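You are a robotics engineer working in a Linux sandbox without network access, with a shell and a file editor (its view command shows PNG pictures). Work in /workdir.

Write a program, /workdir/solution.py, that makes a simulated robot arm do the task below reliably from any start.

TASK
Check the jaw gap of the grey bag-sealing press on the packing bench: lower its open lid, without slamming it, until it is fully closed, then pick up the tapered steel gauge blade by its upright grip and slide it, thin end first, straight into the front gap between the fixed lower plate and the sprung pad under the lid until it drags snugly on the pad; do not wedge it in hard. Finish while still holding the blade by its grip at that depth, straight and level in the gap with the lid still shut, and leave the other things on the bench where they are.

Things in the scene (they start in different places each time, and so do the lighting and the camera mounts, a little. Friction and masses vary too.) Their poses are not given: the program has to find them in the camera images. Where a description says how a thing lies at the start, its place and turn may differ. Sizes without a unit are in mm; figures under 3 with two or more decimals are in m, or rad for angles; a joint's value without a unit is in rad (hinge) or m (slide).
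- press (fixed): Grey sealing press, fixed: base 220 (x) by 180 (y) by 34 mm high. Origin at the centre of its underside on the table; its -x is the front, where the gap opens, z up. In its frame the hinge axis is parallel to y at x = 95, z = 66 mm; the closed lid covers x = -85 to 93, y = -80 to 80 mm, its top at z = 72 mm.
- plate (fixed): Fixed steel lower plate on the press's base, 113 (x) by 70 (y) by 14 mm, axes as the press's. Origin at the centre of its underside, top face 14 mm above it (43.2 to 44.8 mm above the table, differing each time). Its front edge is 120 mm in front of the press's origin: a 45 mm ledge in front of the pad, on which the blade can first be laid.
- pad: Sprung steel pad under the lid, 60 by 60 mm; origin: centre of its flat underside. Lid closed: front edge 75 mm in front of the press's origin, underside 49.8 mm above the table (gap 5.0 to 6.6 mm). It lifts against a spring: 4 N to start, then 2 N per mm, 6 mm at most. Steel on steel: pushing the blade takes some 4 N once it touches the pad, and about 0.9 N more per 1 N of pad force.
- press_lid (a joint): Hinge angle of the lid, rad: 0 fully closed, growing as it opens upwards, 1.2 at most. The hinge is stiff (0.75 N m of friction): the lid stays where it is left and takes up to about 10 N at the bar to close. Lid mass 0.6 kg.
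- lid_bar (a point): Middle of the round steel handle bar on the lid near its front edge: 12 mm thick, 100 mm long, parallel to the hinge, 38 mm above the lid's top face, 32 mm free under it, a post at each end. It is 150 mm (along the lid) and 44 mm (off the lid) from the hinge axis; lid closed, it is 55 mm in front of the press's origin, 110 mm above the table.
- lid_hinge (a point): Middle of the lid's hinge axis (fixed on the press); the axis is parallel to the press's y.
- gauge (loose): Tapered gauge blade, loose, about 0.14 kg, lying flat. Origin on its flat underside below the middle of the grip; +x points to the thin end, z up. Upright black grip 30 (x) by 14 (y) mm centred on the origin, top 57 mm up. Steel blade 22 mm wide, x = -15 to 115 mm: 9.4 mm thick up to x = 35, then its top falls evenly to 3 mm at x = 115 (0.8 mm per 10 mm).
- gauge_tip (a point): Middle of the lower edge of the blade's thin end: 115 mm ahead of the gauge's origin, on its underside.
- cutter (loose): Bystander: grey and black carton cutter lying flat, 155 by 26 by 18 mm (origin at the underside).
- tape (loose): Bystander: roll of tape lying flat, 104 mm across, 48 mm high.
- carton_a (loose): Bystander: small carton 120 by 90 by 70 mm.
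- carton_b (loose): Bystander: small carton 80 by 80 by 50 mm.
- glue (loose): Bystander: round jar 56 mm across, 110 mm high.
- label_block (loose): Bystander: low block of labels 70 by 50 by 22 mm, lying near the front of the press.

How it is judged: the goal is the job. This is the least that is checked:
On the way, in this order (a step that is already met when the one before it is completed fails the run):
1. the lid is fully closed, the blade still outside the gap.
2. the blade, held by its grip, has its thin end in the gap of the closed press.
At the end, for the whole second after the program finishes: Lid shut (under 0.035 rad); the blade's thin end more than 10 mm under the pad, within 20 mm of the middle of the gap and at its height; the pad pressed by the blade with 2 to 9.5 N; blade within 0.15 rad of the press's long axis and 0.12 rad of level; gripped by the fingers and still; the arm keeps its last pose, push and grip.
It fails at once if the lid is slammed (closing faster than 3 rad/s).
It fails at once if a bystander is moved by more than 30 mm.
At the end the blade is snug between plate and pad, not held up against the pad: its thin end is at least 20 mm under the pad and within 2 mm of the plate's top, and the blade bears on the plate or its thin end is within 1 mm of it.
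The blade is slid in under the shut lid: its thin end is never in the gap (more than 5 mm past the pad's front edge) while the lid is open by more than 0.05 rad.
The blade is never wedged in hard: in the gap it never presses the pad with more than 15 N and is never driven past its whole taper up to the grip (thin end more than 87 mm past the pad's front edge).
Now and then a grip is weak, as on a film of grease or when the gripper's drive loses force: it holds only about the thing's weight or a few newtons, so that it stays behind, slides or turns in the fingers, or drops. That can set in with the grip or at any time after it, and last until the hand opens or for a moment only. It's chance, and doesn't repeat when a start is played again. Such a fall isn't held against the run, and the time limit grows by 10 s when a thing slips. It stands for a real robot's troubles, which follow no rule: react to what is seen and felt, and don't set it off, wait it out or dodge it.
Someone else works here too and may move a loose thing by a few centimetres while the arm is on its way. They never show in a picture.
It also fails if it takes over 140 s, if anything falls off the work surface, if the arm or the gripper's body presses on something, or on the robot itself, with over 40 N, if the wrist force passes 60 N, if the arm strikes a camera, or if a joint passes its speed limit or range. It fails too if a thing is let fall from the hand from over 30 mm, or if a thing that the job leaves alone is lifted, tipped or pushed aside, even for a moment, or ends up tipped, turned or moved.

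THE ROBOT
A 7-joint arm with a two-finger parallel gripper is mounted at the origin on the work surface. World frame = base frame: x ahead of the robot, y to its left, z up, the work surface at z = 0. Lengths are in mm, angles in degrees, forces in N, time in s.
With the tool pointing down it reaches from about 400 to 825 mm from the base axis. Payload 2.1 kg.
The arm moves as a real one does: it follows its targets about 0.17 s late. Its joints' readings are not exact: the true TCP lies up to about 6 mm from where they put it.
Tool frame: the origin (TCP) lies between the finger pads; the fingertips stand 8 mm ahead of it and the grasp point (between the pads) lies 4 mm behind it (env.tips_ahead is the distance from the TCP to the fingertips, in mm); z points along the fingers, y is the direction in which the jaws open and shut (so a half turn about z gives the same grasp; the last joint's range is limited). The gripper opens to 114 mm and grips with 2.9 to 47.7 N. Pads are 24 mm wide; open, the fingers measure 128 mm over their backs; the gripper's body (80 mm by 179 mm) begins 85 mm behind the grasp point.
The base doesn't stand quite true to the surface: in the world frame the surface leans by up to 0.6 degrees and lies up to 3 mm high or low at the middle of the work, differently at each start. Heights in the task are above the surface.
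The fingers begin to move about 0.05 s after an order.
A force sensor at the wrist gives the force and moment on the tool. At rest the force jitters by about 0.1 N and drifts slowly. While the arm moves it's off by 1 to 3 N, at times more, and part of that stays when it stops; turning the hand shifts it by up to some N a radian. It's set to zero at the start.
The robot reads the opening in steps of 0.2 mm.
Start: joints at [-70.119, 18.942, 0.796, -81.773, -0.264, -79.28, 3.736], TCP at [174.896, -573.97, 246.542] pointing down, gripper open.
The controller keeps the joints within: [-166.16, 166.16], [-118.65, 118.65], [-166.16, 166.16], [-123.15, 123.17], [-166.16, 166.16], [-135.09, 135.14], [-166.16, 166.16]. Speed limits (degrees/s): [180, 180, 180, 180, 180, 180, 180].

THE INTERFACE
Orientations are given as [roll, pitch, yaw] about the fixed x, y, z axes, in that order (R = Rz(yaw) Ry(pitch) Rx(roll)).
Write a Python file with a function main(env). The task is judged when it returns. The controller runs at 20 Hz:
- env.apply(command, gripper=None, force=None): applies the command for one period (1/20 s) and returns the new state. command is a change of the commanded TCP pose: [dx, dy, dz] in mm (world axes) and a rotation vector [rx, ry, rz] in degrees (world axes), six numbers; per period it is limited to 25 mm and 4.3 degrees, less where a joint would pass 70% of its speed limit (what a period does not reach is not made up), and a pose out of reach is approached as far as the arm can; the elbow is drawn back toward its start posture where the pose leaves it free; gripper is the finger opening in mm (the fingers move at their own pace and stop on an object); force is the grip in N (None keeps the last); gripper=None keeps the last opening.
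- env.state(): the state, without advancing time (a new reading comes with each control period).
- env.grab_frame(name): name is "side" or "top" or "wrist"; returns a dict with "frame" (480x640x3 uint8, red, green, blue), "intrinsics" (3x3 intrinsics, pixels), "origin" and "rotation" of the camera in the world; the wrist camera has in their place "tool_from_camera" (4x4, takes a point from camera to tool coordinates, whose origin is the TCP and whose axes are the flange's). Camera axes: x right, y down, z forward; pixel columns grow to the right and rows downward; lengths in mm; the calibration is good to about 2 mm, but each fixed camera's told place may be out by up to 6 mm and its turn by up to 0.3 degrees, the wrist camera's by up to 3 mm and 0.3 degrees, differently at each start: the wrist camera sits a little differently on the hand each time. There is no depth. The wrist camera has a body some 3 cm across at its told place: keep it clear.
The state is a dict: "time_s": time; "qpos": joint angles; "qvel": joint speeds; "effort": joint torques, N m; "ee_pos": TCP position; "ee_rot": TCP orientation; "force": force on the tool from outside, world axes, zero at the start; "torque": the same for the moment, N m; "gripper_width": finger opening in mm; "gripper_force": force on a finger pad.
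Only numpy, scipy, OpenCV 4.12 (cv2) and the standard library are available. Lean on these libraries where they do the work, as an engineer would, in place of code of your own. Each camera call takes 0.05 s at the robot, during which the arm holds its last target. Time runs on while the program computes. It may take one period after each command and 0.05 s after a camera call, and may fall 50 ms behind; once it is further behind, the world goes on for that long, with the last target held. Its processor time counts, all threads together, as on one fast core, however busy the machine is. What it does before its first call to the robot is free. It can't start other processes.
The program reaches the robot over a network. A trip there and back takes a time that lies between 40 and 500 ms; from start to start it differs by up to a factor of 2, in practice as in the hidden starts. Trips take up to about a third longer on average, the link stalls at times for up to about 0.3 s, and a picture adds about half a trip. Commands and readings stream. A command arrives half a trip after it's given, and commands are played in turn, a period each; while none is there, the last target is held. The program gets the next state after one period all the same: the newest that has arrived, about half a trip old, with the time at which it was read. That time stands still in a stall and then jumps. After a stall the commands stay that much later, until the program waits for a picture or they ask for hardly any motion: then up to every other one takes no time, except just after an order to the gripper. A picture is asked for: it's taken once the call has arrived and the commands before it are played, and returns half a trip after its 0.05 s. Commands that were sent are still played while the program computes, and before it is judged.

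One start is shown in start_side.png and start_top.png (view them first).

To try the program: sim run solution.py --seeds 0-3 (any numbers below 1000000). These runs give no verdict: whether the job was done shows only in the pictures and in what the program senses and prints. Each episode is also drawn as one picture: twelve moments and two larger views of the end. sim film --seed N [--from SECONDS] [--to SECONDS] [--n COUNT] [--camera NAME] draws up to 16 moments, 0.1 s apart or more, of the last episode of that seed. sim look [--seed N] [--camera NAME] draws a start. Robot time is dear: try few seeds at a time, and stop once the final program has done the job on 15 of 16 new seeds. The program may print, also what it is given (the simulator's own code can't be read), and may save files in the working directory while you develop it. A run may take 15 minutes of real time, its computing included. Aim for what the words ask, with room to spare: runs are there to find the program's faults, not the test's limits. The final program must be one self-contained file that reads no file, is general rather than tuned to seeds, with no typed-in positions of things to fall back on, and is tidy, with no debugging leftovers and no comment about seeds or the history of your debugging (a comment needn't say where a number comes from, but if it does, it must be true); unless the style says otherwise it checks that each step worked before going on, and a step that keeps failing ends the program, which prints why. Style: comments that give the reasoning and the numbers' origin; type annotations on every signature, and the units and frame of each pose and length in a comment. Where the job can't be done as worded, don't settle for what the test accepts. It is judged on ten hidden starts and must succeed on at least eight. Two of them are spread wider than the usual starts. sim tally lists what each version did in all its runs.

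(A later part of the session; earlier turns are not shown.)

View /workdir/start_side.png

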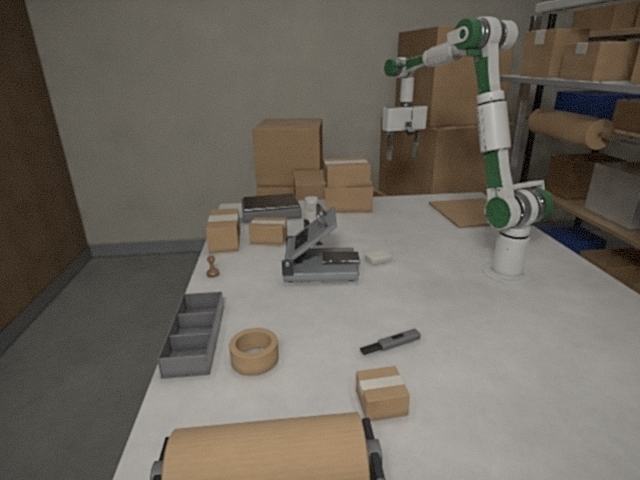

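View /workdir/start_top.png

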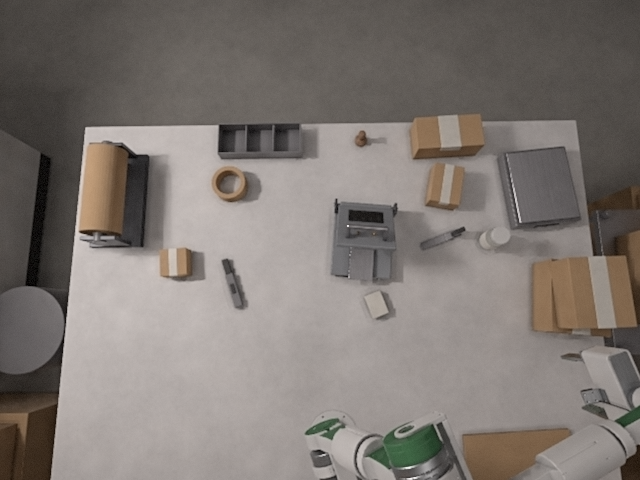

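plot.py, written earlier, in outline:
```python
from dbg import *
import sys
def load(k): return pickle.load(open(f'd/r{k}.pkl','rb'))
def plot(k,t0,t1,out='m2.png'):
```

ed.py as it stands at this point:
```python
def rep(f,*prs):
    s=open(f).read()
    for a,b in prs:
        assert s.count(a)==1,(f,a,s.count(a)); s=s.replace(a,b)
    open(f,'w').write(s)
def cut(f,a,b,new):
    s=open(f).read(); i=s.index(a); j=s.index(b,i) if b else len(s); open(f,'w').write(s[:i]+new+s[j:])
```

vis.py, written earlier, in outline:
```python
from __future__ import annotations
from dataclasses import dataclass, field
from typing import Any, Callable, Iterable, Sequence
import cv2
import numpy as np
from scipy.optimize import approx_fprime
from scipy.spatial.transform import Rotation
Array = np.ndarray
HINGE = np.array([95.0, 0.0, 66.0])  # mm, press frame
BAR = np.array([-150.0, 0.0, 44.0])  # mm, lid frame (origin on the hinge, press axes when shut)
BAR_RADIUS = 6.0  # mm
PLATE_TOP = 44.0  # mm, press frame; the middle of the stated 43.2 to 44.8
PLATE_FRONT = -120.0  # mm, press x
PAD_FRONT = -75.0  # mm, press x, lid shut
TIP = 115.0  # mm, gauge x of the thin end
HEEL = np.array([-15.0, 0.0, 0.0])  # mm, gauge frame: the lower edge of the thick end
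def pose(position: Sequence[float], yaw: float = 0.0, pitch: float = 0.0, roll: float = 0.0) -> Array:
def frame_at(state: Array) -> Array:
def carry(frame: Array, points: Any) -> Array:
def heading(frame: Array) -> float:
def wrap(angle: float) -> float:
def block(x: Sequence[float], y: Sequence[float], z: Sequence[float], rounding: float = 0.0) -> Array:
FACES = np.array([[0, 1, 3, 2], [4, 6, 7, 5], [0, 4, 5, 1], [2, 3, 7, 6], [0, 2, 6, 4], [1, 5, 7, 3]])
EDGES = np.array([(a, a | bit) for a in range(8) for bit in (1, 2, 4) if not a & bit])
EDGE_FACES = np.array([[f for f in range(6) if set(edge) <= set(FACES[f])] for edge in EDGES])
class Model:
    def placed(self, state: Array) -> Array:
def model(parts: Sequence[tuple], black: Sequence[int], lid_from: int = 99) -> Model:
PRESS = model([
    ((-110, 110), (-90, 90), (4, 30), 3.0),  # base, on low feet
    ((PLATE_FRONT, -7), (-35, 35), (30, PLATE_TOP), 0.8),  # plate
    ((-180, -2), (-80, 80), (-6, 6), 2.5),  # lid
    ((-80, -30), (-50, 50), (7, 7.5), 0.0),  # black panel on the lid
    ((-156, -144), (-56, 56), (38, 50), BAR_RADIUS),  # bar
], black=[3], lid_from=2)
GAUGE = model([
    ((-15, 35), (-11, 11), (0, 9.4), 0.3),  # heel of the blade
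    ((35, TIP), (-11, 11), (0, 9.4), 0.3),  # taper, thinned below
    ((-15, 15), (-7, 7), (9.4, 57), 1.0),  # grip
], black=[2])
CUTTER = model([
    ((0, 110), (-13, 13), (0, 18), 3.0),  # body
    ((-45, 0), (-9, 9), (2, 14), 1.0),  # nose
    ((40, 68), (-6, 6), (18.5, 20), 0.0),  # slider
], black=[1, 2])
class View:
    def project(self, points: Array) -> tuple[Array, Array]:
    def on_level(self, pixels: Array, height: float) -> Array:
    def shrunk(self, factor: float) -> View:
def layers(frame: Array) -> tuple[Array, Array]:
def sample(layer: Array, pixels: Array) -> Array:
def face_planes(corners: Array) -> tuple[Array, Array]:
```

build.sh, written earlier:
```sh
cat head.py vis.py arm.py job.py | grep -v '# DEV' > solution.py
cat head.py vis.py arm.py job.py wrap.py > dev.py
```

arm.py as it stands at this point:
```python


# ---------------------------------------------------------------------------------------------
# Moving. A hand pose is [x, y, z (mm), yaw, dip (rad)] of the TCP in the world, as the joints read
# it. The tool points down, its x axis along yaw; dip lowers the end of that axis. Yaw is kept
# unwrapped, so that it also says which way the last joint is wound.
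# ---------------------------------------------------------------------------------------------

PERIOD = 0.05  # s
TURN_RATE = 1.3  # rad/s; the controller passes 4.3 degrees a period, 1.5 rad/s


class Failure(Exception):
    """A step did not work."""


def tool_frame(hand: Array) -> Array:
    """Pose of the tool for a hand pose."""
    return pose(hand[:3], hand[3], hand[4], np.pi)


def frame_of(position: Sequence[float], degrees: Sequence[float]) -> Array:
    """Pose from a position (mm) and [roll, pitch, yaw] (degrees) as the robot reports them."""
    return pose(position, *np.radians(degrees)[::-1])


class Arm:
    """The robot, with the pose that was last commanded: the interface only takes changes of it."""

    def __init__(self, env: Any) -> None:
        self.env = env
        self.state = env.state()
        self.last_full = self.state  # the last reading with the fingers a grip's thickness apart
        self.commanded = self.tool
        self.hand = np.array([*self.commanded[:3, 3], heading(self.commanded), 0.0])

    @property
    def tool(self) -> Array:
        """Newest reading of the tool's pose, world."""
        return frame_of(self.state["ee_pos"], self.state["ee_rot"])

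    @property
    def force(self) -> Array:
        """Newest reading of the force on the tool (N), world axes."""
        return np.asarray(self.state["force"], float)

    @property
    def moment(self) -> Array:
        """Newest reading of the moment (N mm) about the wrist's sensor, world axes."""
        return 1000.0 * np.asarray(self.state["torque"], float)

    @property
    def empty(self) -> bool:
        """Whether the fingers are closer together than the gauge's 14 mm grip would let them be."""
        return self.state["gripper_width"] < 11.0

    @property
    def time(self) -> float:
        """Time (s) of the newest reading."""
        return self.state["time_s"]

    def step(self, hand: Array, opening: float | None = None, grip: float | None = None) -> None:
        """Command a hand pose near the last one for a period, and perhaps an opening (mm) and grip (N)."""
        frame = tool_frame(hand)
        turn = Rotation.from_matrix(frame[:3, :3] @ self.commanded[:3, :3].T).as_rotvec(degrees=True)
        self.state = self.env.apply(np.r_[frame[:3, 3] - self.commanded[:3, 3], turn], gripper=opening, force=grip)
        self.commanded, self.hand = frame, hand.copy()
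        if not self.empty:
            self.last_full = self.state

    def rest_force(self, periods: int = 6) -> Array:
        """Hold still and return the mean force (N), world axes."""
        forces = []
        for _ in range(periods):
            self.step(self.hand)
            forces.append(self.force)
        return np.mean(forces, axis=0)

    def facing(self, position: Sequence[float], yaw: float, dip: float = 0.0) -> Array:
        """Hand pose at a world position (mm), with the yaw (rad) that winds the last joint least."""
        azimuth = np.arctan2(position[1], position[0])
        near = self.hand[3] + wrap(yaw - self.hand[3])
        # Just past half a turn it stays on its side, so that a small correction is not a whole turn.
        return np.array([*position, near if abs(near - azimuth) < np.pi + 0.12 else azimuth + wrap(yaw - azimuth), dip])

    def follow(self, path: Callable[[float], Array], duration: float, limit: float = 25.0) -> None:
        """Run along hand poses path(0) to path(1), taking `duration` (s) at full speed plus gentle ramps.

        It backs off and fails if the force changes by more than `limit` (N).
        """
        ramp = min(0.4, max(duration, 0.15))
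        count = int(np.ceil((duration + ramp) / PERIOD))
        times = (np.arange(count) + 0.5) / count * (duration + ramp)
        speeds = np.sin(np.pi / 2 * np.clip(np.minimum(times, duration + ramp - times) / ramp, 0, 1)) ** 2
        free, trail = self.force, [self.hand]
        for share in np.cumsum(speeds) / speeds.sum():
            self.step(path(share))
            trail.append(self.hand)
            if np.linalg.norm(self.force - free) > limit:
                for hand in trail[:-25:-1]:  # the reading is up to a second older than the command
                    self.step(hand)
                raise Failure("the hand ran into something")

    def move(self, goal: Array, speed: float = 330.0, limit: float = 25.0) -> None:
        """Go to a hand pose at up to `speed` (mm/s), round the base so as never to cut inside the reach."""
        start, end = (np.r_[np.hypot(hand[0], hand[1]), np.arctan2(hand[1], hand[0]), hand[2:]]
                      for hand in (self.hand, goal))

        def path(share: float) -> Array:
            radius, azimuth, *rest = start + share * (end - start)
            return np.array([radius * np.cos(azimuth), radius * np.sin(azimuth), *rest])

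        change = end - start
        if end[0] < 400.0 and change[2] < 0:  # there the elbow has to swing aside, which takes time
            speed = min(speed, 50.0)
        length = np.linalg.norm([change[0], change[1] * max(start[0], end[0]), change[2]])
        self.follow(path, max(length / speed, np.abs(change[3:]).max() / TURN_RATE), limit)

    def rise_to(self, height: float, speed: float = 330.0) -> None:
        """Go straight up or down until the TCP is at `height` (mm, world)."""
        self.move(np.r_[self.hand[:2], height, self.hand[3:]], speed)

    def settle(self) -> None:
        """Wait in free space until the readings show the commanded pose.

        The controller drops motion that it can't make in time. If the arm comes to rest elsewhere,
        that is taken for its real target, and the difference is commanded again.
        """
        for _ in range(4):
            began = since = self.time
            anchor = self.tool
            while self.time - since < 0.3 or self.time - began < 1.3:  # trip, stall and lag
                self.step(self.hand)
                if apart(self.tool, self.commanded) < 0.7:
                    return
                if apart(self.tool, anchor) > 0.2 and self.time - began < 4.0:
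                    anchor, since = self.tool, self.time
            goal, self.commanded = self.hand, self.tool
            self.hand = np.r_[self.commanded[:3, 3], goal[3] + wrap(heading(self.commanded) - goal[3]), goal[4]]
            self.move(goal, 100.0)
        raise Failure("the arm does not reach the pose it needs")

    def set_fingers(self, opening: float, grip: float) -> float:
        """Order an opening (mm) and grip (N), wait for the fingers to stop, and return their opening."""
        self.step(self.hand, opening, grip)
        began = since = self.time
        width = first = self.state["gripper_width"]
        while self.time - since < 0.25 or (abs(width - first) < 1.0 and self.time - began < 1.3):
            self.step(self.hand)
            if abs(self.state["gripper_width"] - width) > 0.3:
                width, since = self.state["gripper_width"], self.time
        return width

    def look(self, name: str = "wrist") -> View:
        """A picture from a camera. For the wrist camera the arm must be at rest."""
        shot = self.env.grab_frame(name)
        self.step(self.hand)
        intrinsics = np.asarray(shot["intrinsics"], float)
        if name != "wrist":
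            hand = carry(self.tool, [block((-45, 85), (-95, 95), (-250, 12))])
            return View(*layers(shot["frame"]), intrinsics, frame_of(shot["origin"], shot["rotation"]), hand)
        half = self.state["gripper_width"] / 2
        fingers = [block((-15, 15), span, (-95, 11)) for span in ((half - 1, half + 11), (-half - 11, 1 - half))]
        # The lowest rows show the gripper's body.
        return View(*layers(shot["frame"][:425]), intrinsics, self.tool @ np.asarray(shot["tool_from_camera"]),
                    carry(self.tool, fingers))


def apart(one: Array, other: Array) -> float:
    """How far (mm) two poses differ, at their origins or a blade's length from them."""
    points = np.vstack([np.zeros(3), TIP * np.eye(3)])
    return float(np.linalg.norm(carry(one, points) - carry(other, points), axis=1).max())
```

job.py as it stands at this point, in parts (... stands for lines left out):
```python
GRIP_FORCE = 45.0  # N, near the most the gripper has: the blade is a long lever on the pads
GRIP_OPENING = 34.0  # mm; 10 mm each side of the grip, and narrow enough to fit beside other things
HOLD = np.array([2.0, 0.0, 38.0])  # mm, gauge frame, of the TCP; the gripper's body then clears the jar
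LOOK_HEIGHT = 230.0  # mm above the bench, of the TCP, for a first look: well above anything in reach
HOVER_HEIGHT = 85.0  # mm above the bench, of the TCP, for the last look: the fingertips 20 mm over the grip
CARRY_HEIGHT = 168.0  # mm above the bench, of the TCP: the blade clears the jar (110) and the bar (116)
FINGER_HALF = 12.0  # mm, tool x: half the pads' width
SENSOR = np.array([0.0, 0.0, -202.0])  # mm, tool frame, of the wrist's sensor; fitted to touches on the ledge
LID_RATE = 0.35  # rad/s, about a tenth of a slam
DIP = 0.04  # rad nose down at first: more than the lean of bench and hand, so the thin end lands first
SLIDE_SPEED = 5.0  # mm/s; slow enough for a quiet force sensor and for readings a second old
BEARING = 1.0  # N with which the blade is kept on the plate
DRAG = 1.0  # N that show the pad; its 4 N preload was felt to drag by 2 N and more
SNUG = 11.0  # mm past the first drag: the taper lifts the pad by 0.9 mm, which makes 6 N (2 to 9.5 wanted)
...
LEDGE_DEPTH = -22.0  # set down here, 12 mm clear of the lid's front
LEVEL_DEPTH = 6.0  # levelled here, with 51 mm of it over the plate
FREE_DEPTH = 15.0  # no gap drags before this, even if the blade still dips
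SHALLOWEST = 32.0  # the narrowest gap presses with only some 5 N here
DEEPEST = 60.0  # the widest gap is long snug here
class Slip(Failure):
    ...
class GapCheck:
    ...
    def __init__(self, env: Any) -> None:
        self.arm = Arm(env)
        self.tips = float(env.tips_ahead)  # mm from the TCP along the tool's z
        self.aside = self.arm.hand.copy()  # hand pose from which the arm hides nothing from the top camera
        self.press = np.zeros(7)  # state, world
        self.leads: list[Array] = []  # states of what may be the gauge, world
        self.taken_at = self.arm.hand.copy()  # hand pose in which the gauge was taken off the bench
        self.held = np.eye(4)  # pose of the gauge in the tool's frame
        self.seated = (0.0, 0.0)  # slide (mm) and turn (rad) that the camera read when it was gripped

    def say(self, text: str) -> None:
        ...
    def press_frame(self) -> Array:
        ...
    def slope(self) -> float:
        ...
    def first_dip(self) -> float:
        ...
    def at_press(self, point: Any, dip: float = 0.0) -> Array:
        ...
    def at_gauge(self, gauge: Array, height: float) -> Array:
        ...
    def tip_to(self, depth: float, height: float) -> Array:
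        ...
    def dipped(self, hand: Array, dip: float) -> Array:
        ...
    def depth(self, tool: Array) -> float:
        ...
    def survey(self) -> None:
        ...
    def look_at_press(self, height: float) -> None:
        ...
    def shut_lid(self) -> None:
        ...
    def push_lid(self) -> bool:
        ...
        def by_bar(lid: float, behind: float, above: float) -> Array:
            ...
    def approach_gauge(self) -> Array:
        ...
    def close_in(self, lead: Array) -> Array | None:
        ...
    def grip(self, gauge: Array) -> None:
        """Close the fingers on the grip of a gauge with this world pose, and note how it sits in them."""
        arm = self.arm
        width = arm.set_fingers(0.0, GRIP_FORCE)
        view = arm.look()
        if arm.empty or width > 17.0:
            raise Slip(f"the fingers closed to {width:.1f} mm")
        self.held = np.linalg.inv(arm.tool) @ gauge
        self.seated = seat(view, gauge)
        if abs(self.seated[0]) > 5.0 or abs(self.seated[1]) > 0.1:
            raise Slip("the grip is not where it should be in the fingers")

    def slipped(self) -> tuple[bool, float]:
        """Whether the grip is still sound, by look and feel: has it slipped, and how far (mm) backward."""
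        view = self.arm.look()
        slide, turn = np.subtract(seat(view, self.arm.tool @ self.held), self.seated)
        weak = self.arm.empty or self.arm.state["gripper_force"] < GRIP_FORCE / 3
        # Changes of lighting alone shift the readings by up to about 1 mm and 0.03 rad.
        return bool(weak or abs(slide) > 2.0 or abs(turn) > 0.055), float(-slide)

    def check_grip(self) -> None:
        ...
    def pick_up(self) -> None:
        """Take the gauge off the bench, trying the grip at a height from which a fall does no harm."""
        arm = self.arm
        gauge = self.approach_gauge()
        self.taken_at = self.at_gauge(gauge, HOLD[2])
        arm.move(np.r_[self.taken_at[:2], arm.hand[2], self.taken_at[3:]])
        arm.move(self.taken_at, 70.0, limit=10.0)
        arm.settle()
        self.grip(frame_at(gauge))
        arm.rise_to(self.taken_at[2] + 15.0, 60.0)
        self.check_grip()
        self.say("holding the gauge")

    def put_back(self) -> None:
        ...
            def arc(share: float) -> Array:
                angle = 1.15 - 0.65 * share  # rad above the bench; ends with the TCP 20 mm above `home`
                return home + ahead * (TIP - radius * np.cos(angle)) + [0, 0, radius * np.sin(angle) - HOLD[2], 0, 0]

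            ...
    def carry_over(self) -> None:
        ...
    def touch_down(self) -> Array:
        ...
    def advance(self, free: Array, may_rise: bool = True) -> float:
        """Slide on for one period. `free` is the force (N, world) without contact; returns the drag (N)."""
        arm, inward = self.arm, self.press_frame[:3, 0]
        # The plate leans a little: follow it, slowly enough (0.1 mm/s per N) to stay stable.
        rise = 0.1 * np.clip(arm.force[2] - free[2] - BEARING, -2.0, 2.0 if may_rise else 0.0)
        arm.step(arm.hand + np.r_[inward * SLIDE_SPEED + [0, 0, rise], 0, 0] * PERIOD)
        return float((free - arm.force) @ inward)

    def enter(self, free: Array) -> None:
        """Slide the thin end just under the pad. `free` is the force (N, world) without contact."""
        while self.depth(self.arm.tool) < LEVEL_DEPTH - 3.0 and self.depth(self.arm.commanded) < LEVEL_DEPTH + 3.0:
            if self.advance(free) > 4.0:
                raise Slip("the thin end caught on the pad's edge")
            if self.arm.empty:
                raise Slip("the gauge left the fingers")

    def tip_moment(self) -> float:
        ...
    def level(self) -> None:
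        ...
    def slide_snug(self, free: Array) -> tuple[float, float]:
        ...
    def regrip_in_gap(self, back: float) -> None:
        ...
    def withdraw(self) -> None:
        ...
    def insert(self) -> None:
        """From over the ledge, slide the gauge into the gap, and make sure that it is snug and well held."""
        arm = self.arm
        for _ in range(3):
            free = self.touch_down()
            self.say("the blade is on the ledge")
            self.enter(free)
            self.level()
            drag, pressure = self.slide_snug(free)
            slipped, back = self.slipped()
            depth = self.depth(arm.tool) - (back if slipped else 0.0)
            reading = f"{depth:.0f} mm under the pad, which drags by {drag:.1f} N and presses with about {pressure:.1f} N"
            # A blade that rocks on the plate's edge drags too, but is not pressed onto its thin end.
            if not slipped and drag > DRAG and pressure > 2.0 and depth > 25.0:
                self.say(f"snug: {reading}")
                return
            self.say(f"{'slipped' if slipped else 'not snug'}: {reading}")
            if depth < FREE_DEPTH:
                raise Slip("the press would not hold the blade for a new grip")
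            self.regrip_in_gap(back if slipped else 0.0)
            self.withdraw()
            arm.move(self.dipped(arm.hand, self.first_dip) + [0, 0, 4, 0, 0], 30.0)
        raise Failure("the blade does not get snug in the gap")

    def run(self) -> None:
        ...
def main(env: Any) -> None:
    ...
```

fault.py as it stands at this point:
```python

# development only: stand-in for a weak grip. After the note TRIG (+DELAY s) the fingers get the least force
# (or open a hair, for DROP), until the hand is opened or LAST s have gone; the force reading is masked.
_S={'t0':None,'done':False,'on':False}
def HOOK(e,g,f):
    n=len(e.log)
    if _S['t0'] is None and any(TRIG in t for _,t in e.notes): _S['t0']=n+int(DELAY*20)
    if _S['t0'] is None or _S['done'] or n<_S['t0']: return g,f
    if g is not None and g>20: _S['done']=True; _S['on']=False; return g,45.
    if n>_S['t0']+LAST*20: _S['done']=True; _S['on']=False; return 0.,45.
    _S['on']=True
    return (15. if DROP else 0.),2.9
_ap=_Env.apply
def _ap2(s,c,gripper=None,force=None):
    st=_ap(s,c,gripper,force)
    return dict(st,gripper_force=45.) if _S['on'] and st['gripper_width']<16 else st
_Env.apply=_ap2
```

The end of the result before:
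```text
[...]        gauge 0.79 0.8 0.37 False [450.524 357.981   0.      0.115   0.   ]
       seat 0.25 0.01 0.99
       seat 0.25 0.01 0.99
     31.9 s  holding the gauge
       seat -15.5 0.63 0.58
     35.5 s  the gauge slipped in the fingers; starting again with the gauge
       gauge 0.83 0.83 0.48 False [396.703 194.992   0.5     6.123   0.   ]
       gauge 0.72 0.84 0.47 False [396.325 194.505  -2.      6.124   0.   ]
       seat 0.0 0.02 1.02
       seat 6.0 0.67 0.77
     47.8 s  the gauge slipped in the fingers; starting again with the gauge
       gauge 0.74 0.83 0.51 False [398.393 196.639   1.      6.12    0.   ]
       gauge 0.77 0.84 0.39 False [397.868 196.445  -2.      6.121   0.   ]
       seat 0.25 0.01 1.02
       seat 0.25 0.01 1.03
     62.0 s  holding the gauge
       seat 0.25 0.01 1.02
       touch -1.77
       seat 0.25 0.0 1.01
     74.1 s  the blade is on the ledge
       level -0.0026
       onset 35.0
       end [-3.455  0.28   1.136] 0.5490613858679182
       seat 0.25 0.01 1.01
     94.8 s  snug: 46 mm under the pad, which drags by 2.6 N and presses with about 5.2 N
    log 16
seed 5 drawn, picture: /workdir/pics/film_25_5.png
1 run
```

```bash
cd /workdir; python3 -c "
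from plot import *
plot(15,53,79); pics(15,[8,9,9]); pics(16,[7,9,10,11,12,13],'m1.png')
l,p,n=load(15); print([(s['time_s'],round(s['gripper_width'],1)) for s in l if 54.5<s['time_s']<58][::3])
l,p,n=load(16); print([(s['time_s'],round(s['gripper_width'],1),round(s['gripper_force'])) for s in l if 44<s['time_s']<49][::3])
"
```

View /workdir/m2.png

View /workdir/pics/film_24_6.png

View /workdir/m1.png

```text
[(54.5417, 13.9), (54.6917, 13.9), (54.85, 13.9), (54.9917, 13.9), (55.1417, 13.9), (55.2917, 13.9), (55.4083, 14.5), (55.6, 14.9), (55.7333, 15.1), (55.8917, 15.1), (56.05, 13.7), (56.1333, 12.9), (56.3333, 12.9), (56.4667, 12.9), (56.6333, 12.9), (56.7833, 12.9), (56.8917, 12.9), (57.025, 12.9), (57.225, 12.9), (57.4, 12.9), (57.5417, 12.9), (57.7, 12.9), (57.8083, 12.9), (57.9917, 12.9)]
[(44.025, 34.1, 0), (44.175, 34.1, 0), (44.3083, 34.1, 0), (44.4583, 34.1, 0), (44.6167, 34.1, 0), (44.725, 34.1, 0), (44.9167, 34.1, 0), (45.0667, 21.4, 0), (45.225, 13.9, 45), (45.375, 13.9, 45), (46.0083, 13.9, 45), (46.175, 13.9, 8), (46.3417, 13.9, 8), (46.4667, 13.9, 8), (46.6417, 13.9, 8), (46.775, 13.9, 8), (46.925, 13.9, 8), (47.0833, 13.9, 8), (47.7917, 13.9, 8), (47.9333, 13.9, 8), (48.0333, 13.9, 8), (48.2417, 13.9, 6), (48.3667, 13.9, 6), (48.5417, 13.9, 6), (48.6833, 13.9, 6), (48.8167, 13.9, 6)]
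```

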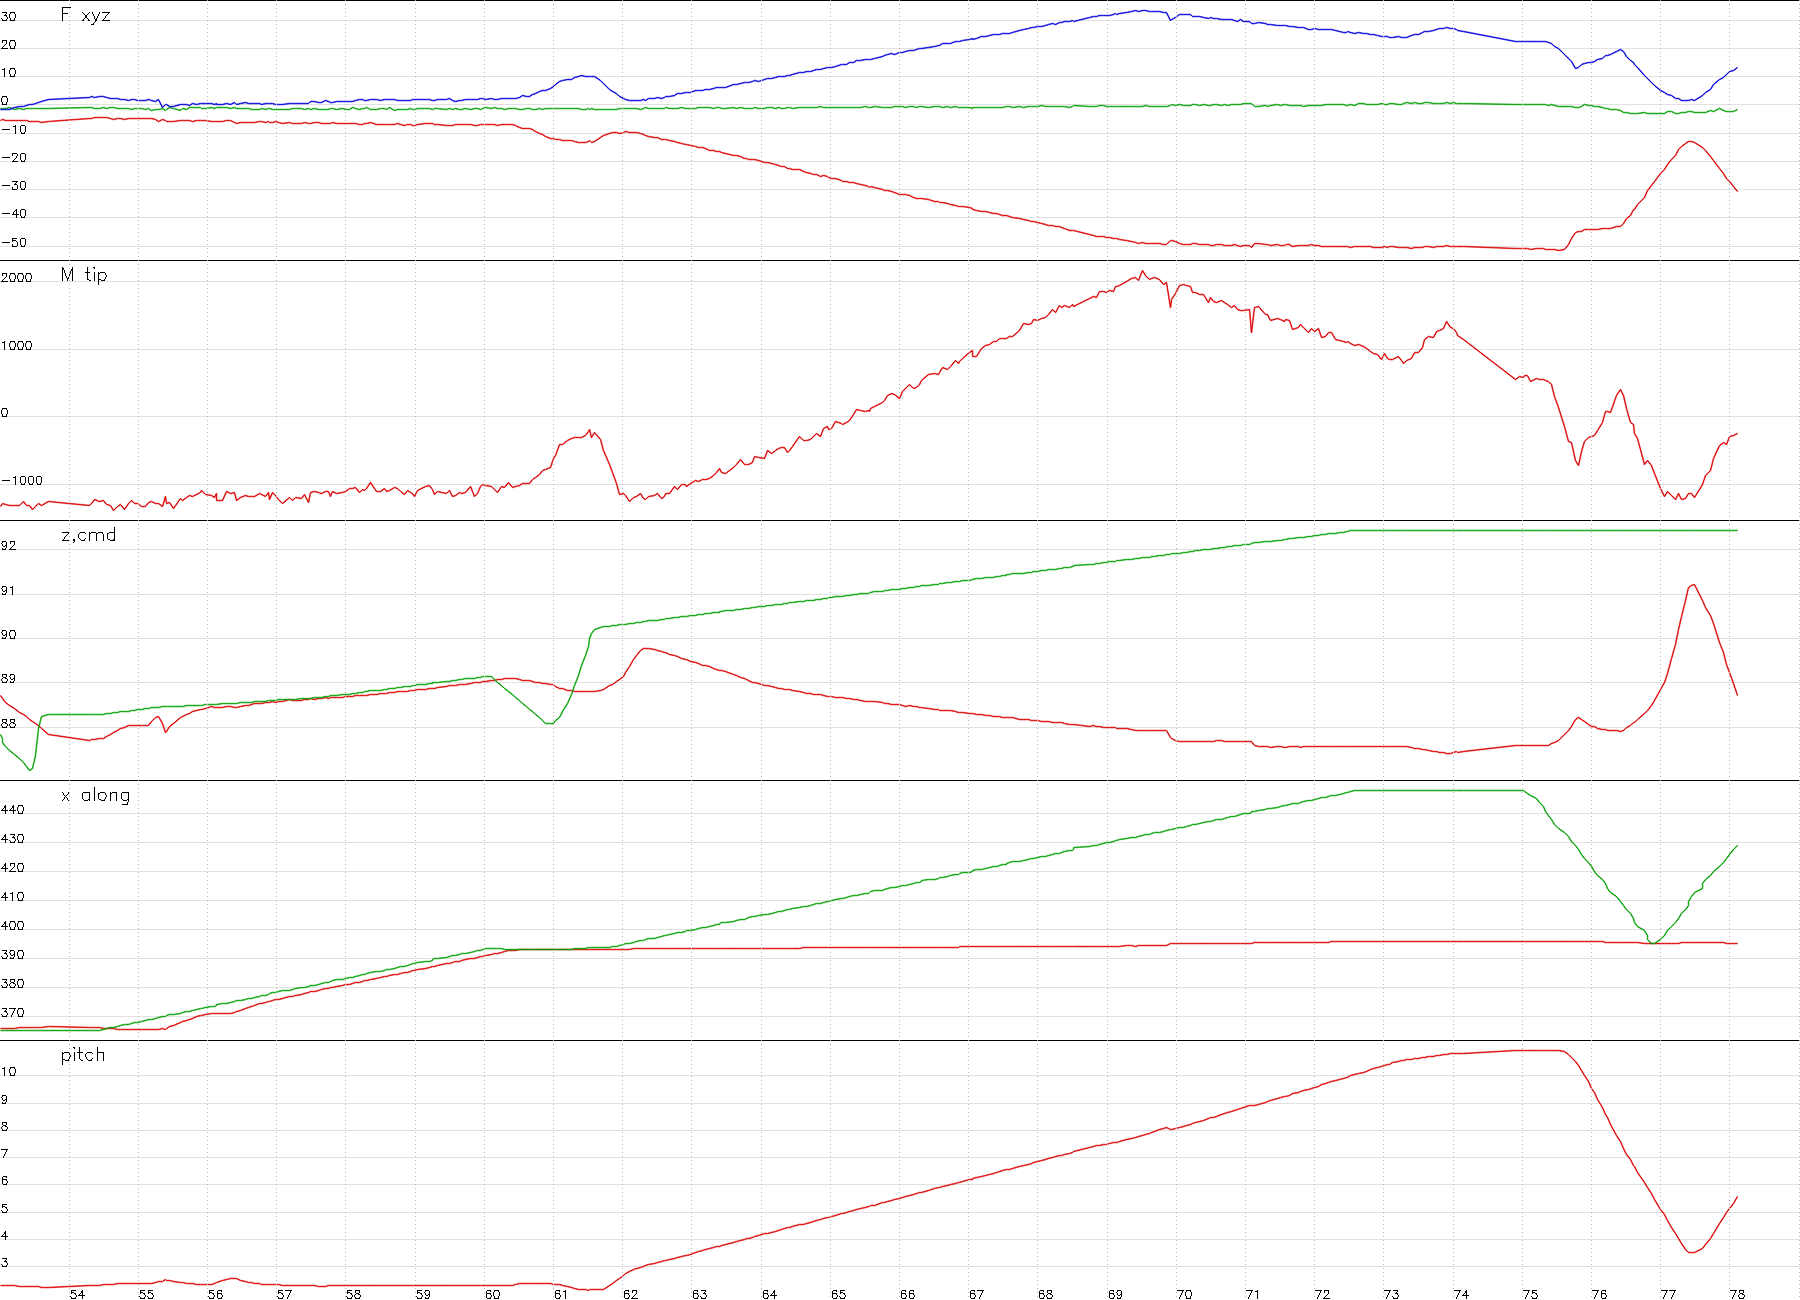

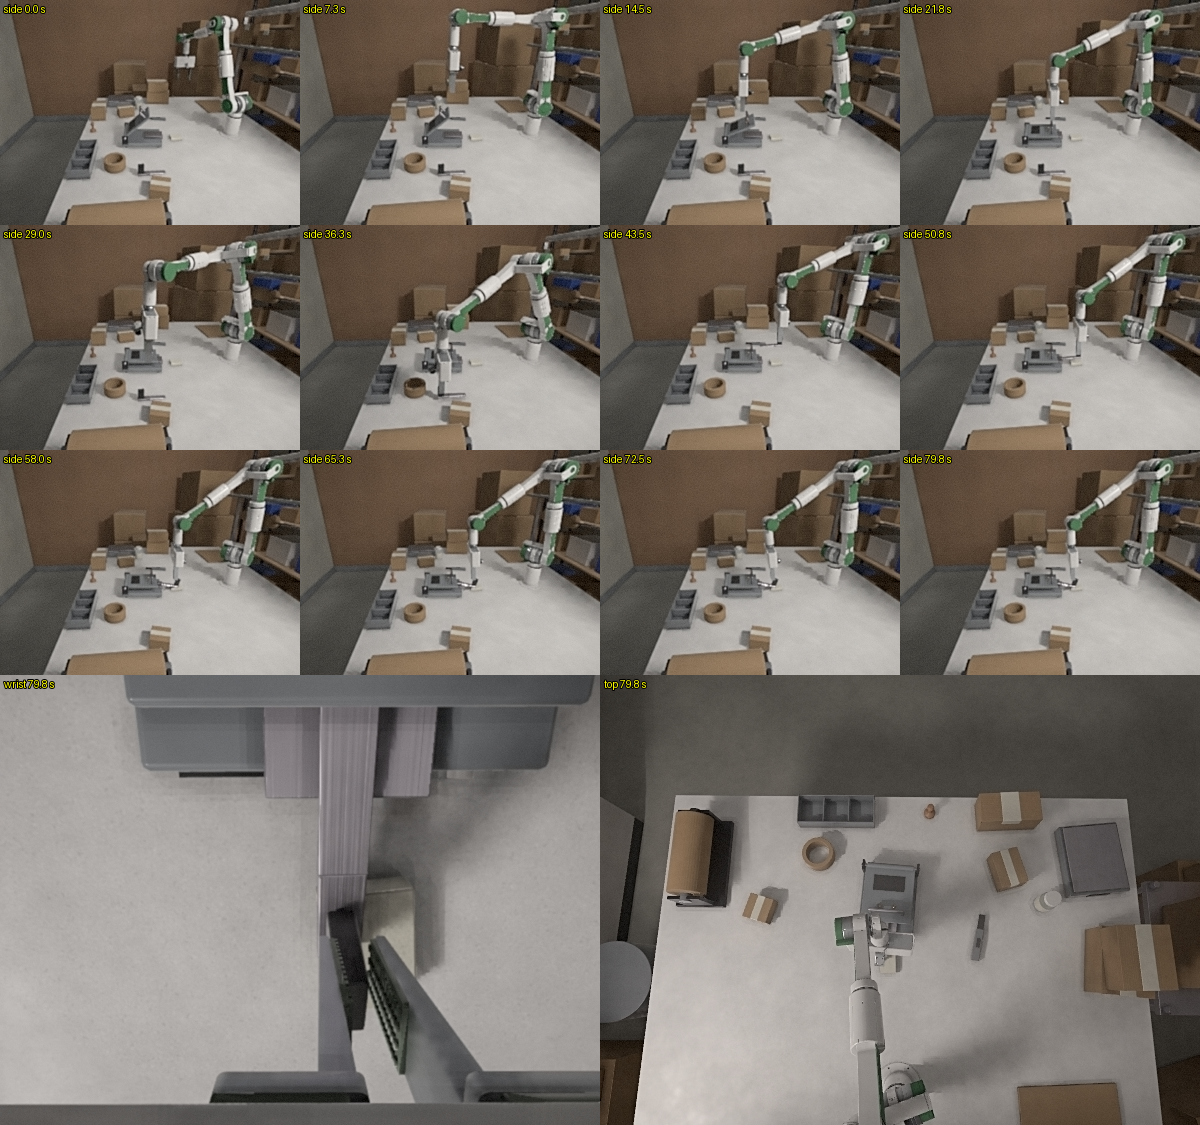

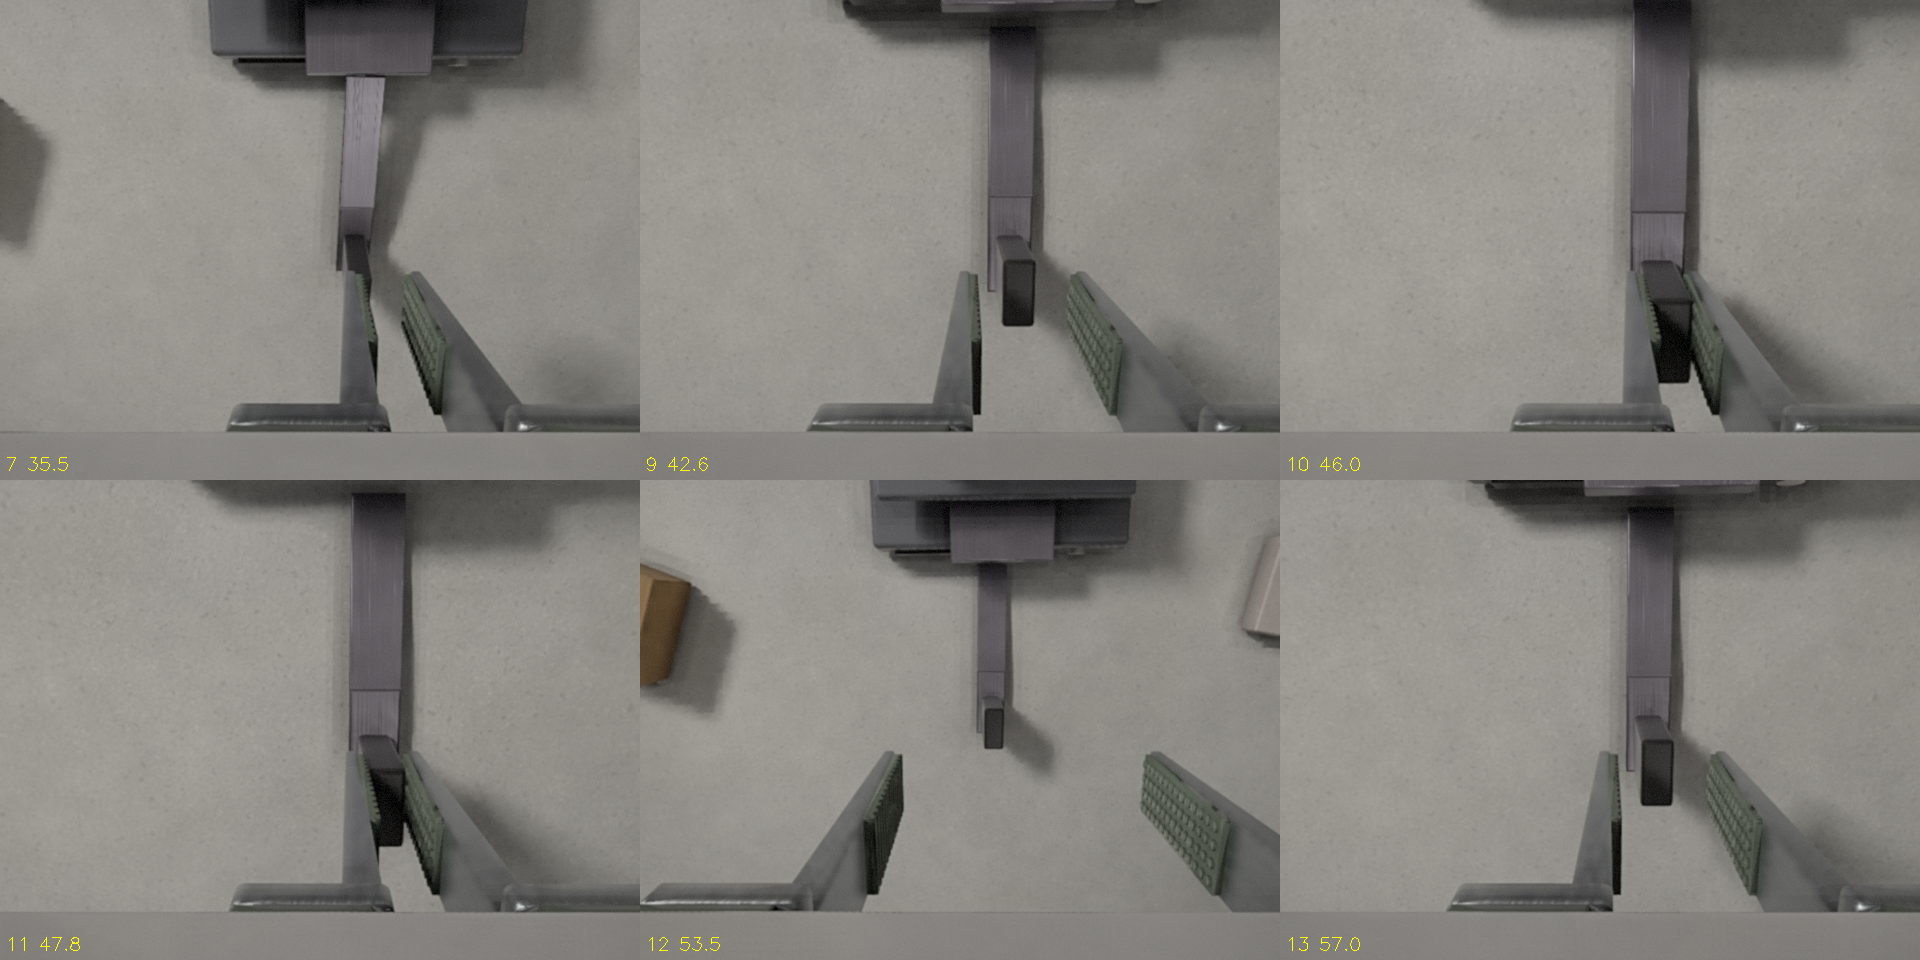

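```bash
cd /workdir; python3 - <<'E'
from ed import *
rep('arm.py',("It backs off and fails if the force changes by more than `limit` (N).","It backs off and fails if the force grows by more than `limit` (N)."),
("if np.linalg.norm(self.force - free) > limit:","if np.linalg.norm(self.force - free) > limit and np.linalg.norm(self.force) > np.linalg.norm(free):"))
rep('job.py',
('''        return float((free - arm.force) @ inward)

    def enter''','''        drag = float((free - arm.force) @ inward)
        # The plate alone drags by about 1 N. More than 4 N this early, or a hard push, is a blockage.
        if drag > (4.0 if self.depth(arm.tool) < FREE_DEPTH else 13.0):
            raise Slip("the blade is blocked")
        return drag

    def enter'''),
('''            if self.advance(free) > 4.0:
                raise Slip("the thin end caught on the pad's edge")
''','''            self.advance(free)
'''),
('''            self.level()
''','''            self.level()
            if self.slipped()[0]:
                raise Slip("the gauge slipped on its way into the gap")
'''),
('''        self.seated = (0.0, 0.0)''','''        self.width = 0.0  # opening (mm) that the fingers read when it was gripped
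        self.seated = (0.0, 0.0)'''),
('''        width = arm.set_fingers(0.0, GRIP_FORCE)
''','''        self.width = arm.set_fingers(0.0, GRIP_FORCE)
'''),("arm.empty or width > 17.0","arm.empty or self.width > 17.0"),("closed to {width:","closed to {self.width:"),
('''        weak = self.arm.empty or self.arm.state["gripper_force"] < GRIP_FORCE / 3
''','''        state = self.arm.state
        weak = abs(state["gripper_width"] - self.width) > 0.7 or state["gripper_force"] < GRIP_FORCE / 3
'''),
('''"""Whether the grip is still sound, by look and feel: has it slipped, and how far (mm) backward."""''','''"""Whether the grip has slipped or gone weak, by look and feel, and how far (mm) the gauge slid back."""'''),
("angle = 1.15 - 0.65 * share  # rad above the bench; ends with the TCP 20 mm above `home`","angle = 1.15 - 0.6 * share  # rad above the bench; ends with the TCP 25 mm above `home`"),
('''        self.say("holding the gauge")
''','''        tip = carry(np.linalg.inv(self.press_frame) @ arm.tool @ self.held, (TIP, 0, 0))
        if abs(tip[0] - PLATE_FRONT) < 15.0 and abs(tip[1]) < 50.0:  # it may have fallen under the ledge
            arm.move(arm.hand - np.r_[20.0 * self.press_frame[:3, 0], 0, 0], 60.0)
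        self.say("holding the gauge")
'''))
E
sed -i 's/return (15. if DROP else 0.),2.9/return (float(DROP) if DROP else 0.),2.9/' fault.py
sh build.sh
mk(){ cat dev.py fault.py > $1; echo "TRIG,DELAY,LAST,DROP=$2" >> $1; }
mk f2.py "'blade is on the ledge',0.5,0.6,15"; mk f3.py "'blade is on the ledge',0.1,1,19"
sim run f2.py --seeds 6; sim run f3.py --seeds 5
```

```text
seed 6: ran (151.05 s, 1.77 s of it while the program computed)
  peaks (forces smoothed over 0.04 s; joint_speed as a share of its limit): {'wrist_N': 16.35, 'joint_speed': 0.41}
  printed:
       press 0.71 [579.604  33.364   2.126  -0.088   0.007   0.003   0.736]
      8.4 s  press at [580.0, 33.0, 2.0] mm, lid at 0.736 rad
       stop 0.6 11.29186572045978
       press 0.68 [579.862  33.192   6.148  -0.089   0.009  -0.005  -0.015]
     22.2 s  press at [580.0, 33.0, 6.0] mm, lid at -0.015 rad
       gauge 0.62 0.62 0.46 False [613.435 335.468   4.5     3.184   0.   ]
       gauge 0.59 0.7 0.36 False [614.656 336.832   3.5     3.186   0.   ]
       seat -1.0 0.01 0.95
       seat -1.0 0.01 0.95
     35.7 s  holding the gauge
       seat -9.25 0.74 0.84
     41.8 s  the gauge slipped in the fingers; starting again with the gauge
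       gauge 0.59 0.61 0.44 False [617.982 336.036  -2.5     3.183   0.   ]
       gauge 0.62 0.71 0.33 False [616.042 336.626   3.5     3.185   0.   ]
       seat -0.5 0.01 0.96
       seat -0.5 0.01 0.96
     63.4 s  holding the gauge
       seat -0.75 0.0 0.92
       touch -3.98
       seat -0.5 -0.01 0.99
     81.0 s  the blade is on the ledge
       level 0.0421
       seat 1.0 0.06 0.77
     88.8 s  the gauge slipped on its way into the gap; starting again with the gauge
       gauge 0.65 0.62 0.49 False [627.575 337.9     5.      3.183   0.   ]
       gauge 0.63 0.73 0.39 False [628.145 339.062   3.5     3.188   0.   ]
       seat -0.5 0.01 0.95
       seat -0.5 0.01 0.95
    112.8 s  holding the gauge
       seat -0.5 -0.01 0.98
       touch -3.96
       seat -0.5 -0.01 0.98
    130.3 s  the blade is on the ledge
       level 0.0175
       seat -0.5 -0.01 0.96
       onset 30.3
       end [-1.997  0.41  -1.427] 0.10559534749346272
       seat -0.5 -0.01 0.95
    149.4 s  snug: 42 mm under the pad, which drags by 2.5 N and presses with about 4.9 N
    log 17
seed 6 drawn, picture: /workdir/pics/film_26_6.png
1 run
seed 5: ran (115.09 s, 2.41 s of it while the program computed)
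  peaks (forces smoothed over 0.04 s; joint_speed as a share of its limit): {'wrist_N': 15.73, 'joint_speed': 0.35}
  printed:
       press 0.58 [629.848 156.937   5.269  -0.147   0.     -0.002   0.409]
      9.6 s  press at [630.0, 157.0, 5.0] mm, lid at 0.409 rad
       stop -4.5 11.339378539919657
       press 0.6 [627.456 158.082  -4.217  -0.146   0.002   0.001   0.   ]
     21.7 s  press at [627.0, 158.0, -4.0] mm, lid at 0.000 rad
       gauge 0.74 0.7 0.47 False [449.476 358.002   0.5     0.115   0.   ]
       gauge 0.78 0.75 0.35 False [450.559 358.027   0.      0.115   0.   ]
       seat 0.0 0.01 0.99
       seat 0.25 0.02 0.98
     32.4 s  holding the gauge
       seat 0.25 0.0 0.99
       touch 1.72
       seat 0.25 0.0 1.01
     43.6 s  the blade is on the ledge
     45.2 s  the gauge left the fingers; starting again with the gauge
       gauge 0.81 0.79 0.52 False [411.595 187.669   1.285  -0.137  -0.376]
       gauge 0.65 0.61 0.44 False [411.565 187.522   1.294  -0.135  -0.376]
       seat 0.25 -0.01 1.0
       seat 0.5 -0.02 0.65
     58.9 s  the gauge slipped in the fingers; starting again with the gauge
       gauge 0.75 0.78 0.52 False [411.155 190.393   1.266  -0.143  -0.374]
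       gauge 0.7 0.59 0.42 False [411.566 190.1     1.279  -0.142  -0.375]
       seat -0.25 -0.01 1.0
       seat -0.25 -0.01 0.98
     75.9 s  holding the gauge
       seat 0.0 0.01 1.07
       touch 1.05
       seat 0.0 0.01 1.07
     87.4 s  the blade is on the ledge
       level 0.3596
       seat -0.25 0.01 1.07
       onset 37.0
       end [-3.478  0.545 -0.036] 0.9440209009492588
       seat -0.25 0.0 1.05
    113.5 s  snug: 47 mm under the pad, which drags by 2.7 N and presses with about 5.6 N
    log 18
seed 5 drawn, picture: /workdir/pics/film_27_5.png
1 run
```

```bash
cd /workdir; cat > t9.py <<'E'
from plot import *
import vis,time
from multiprocessing import Pool
cv2.setNumThreads(1)
def one(k):
    l,p,n=load(k); rng=np.random.default_rng(k); out=[]
    s0=find_press(mk(p[0])); s=s0
    for i in (1,2):
        R=[];t=time.time()
        for j in range(4):
            q=dict(p[i]); q['frame']=np.clip(q['frame']+rng.normal(0,1.5*(j>0),q['frame'].shape),0,255).astype(np.uint8)
            g=s+(j>0)*rng.normal(0,1,7)*([5,5,0,.02,0,0,.1] if i==1 else [1,1,2,.003,0,0,0])
            R.append(measure_press(mk(q),g))
        s=best(R)[1]; out.append(' '.join(f'{a:.2f}/{b[2]:+.1f}/{b[6]:+.3f}' for a,b in R))
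    return f'{k:2d} top {s0[6]:.2f} '+' | '.join(out)+f' {(time.time()-t)/4:.1f}s'
print('\n'.join(Pool(4).map(one,map(int,sys.argv[1:]))))
E
OMP_NUM_THREADS=1 python3 t9.py 0 1 2 3 5 6 8 10 11 12 14 15 17 18
python3 -c "
from plot import *
l,p,n=load(18); print([(s['time_s'],round(s['gripper_width'],1),round(s['gripper_force'])) for s in l if 56<s['time_s']<59.3][::3])
cv2.imwrite('m.png',np.hstack([draw(mk(p[1]),[(PRESS,np.array([629.848,156.937,5.269,-0.147,0,-0.002,0.409]))],3)[:1000,700:1650],draw(mk(p[2]),[(PRESS,np.array([627.456,158.082,-4.217,-0.146,0.002,0.001,0]))],3)[:1000,700:1650]]))"
```

View /workdir/m.png

```text
 0 top 0.71 0.66/+1.3/+0.689 0.66/+1.5/+0.688 0.66/+1.4/+0.688 0.66/+1.4/+0.688 | 0.70/+2.9/+0.004 0.70/+3.0/+0.004 0.70/+2.9/+0.003 0.71/+2.9/+0.005 0.9s
 1 top 0.84 0.75/+1.5/+0.818 0.74/+1.5/+0.818 0.75/+1.5/+0.818 0.74/+1.5/+0.818 | 0.66/+1.8/-0.005 0.66/+1.7/-0.005 0.66/+1.8/-0.004 0.65/+1.7/-0.005 0.9s
 2 top 0.70 0.72/-2.0/+0.674 0.73/-2.2/+0.674 0.72/-2.0/+0.674 0.73/-2.2/+0.674 | 0.71/-1.5/+0.003 0.71/-1.5/+0.003 0.71/-1.5/+0.003 0.71/-1.5/+0.003 1.0s
 3 top 0.73 0.68/-3.8/+0.687 0.56/+3.2/+0.613 0.68/-3.8/+0.686 0.68/-3.8/+0.687 | 0.56/-3.3/-0.014 0.57/-3.4/-0.014 0.57/-3.4/-0.011 0.57/-3.4/-0.015 0.9s
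 5 top 0.58 0.65/-4.1/+0.555 0.65/-3.8/+0.554 0.65/-4.1/+0.555 0.65/-4.1/+0.555 | 0.64/-2.7/-0.010 0.64/-2.8/-0.010 0.64/-2.7/-0.011 0.64/-2.7/-0.010 0.9s
 6 top 0.80 0.73/+1.1/+0.802 0.74/+1.2/+0.801 0.74/+1.1/+0.802 0.74/+1.2/+0.801 | 0.68/+2.3/-0.022 0.68/+2.3/-0.022 0.68/+2.3/-0.022 0.69/+2.2/-0.022 0.9s
 8 top 0.68 0.77/-0.6/+0.676 0.77/-0.5/+0.676 0.60/+3.3/+0.647 0.77/-0.6/+0.677 | 0.65/+0.7/-0.002 0.66/+0.6/-0.001 0.65/+0.7/-0.002 0.65/+0.7/-0.002 0.8s
10 top 0.74 0.71/-1.2/+0.702 0.71/-1.2/+0.702 0.64/-0.1/+0.678 0.64/+0.0/+0.678 | 0.62/-1.5/+0.009 0.62/-1.4/+0.009 0.61/-0.9/-0.005 0.62/-1.4/+0.007 0.8s
11 top 0.74 0.76/-2.1/+0.744 0.75/-1.9/+0.743 0.76/-2.0/+0.744 0.75/-1.9/+0.743 | 0.69/-1.0/-0.001 0.70/-1.1/-0.001 0.69/-1.1/-0.001 0.69/-1.0/-0.001 0.9s
12 top 0.88 0.62/-3.0/+0.805 0.65/-7.9/+0.877 0.65/-5.3/+0.830 0.65/-5.4/+0.829 | 0.71/+0.7/-0.007 0.71/+0.6/-0.007 0.72/+0.6/-0.008 0.71/+0.7/-0.007 1.0s
14 top 0.42 0.74/-0.5/+0.517 0.73/-2.2/+0.503 0.75/-0.5/+0.516 0.61/+5.4/+0.412 | 0.62/-0.9/-0.018 0.62/-1.2/-0.017 0.59/-2.4/-0.015 0.62/-0.6/-0.017 0.9s
15 top 0.76 0.71/+2.3/+0.735 0.71/+2.2/+0.736 0.71/+2.3/+0.736 0.71/+2.2/+0.736 | 0.68/+6.0/-0.017 0.67/+6.0/-0.017 0.68/+6.0/-0.017 0.67/+5.9/-0.016 0.9s
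17 top 0.76 0.71/+2.1/+0.736 0.71/+2.4/+0.736 0.71/+2.3/+0.736 0.71/+2.1/+0.736 | 0.68/+6.2/-0.016 0.69/+6.1/-0.016 0.69/+6.1/-0.015 0.70/+6.0/-0.015 0.8s
18 top 0.42 0.58/+5.3/+0.409 0.59/+5.3/+0.410 0.59/+5.2/+0.410 0.75/-0.5/+0.517 | 0.59/-4.2/+0.001 0.60/-4.4/+0.002 0.59/-4.3/+0.001 0.61/-0.8/+0.001 0.8s
[(56.3083, 14.1, 3), (56.4667, 14.1, 3), (56.625, 14.1, 3), (56.8083, 14.1, 3), (56.95, 14.1, 3), (57.1083, 14.1, 3), (57.2667, 14.1, 3), (57.4167, 14.1, 3), (57.55, 14.1, 3), (57.7, 14.1, 3), (57.8583, 14.1, 3), (57.9917, 14.1, 3), (58.1583, 14.1, 3), (58.3083, 14.1, 3), (58.9167, 14.1, 3), (59.1, 14.1, 3), (59.25, 13.9, 6)]
```

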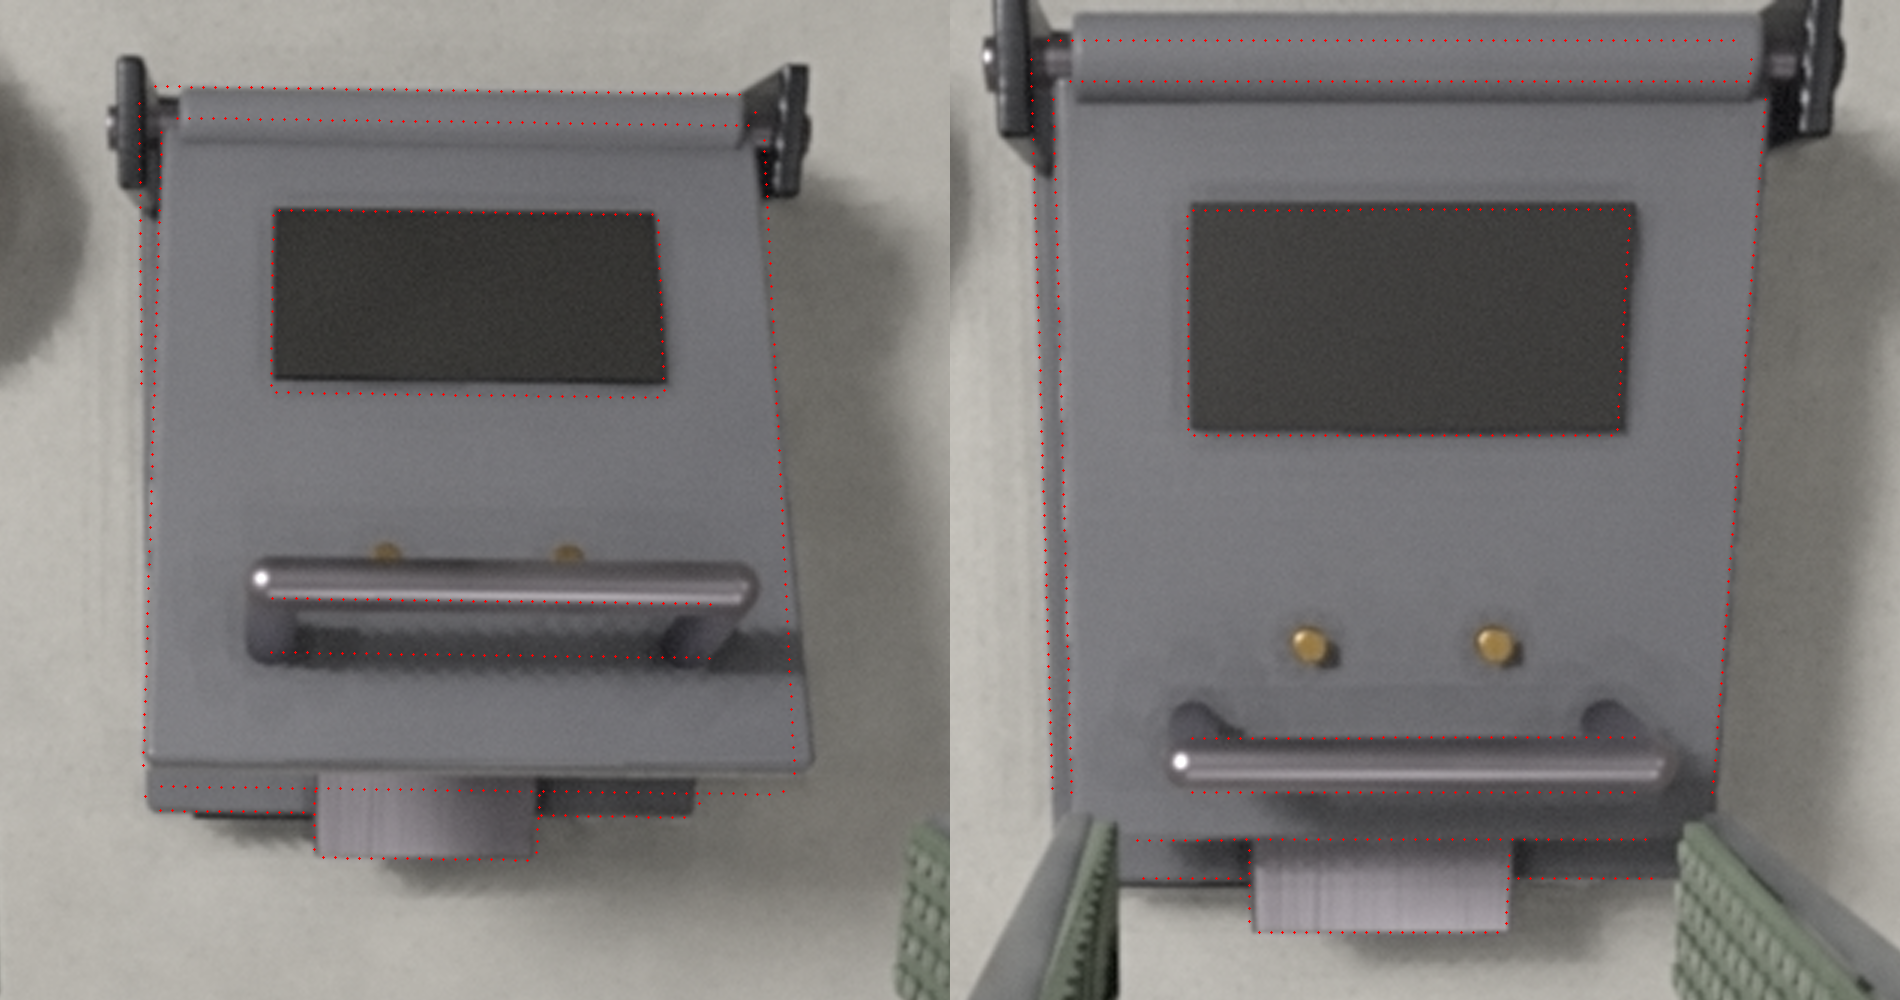

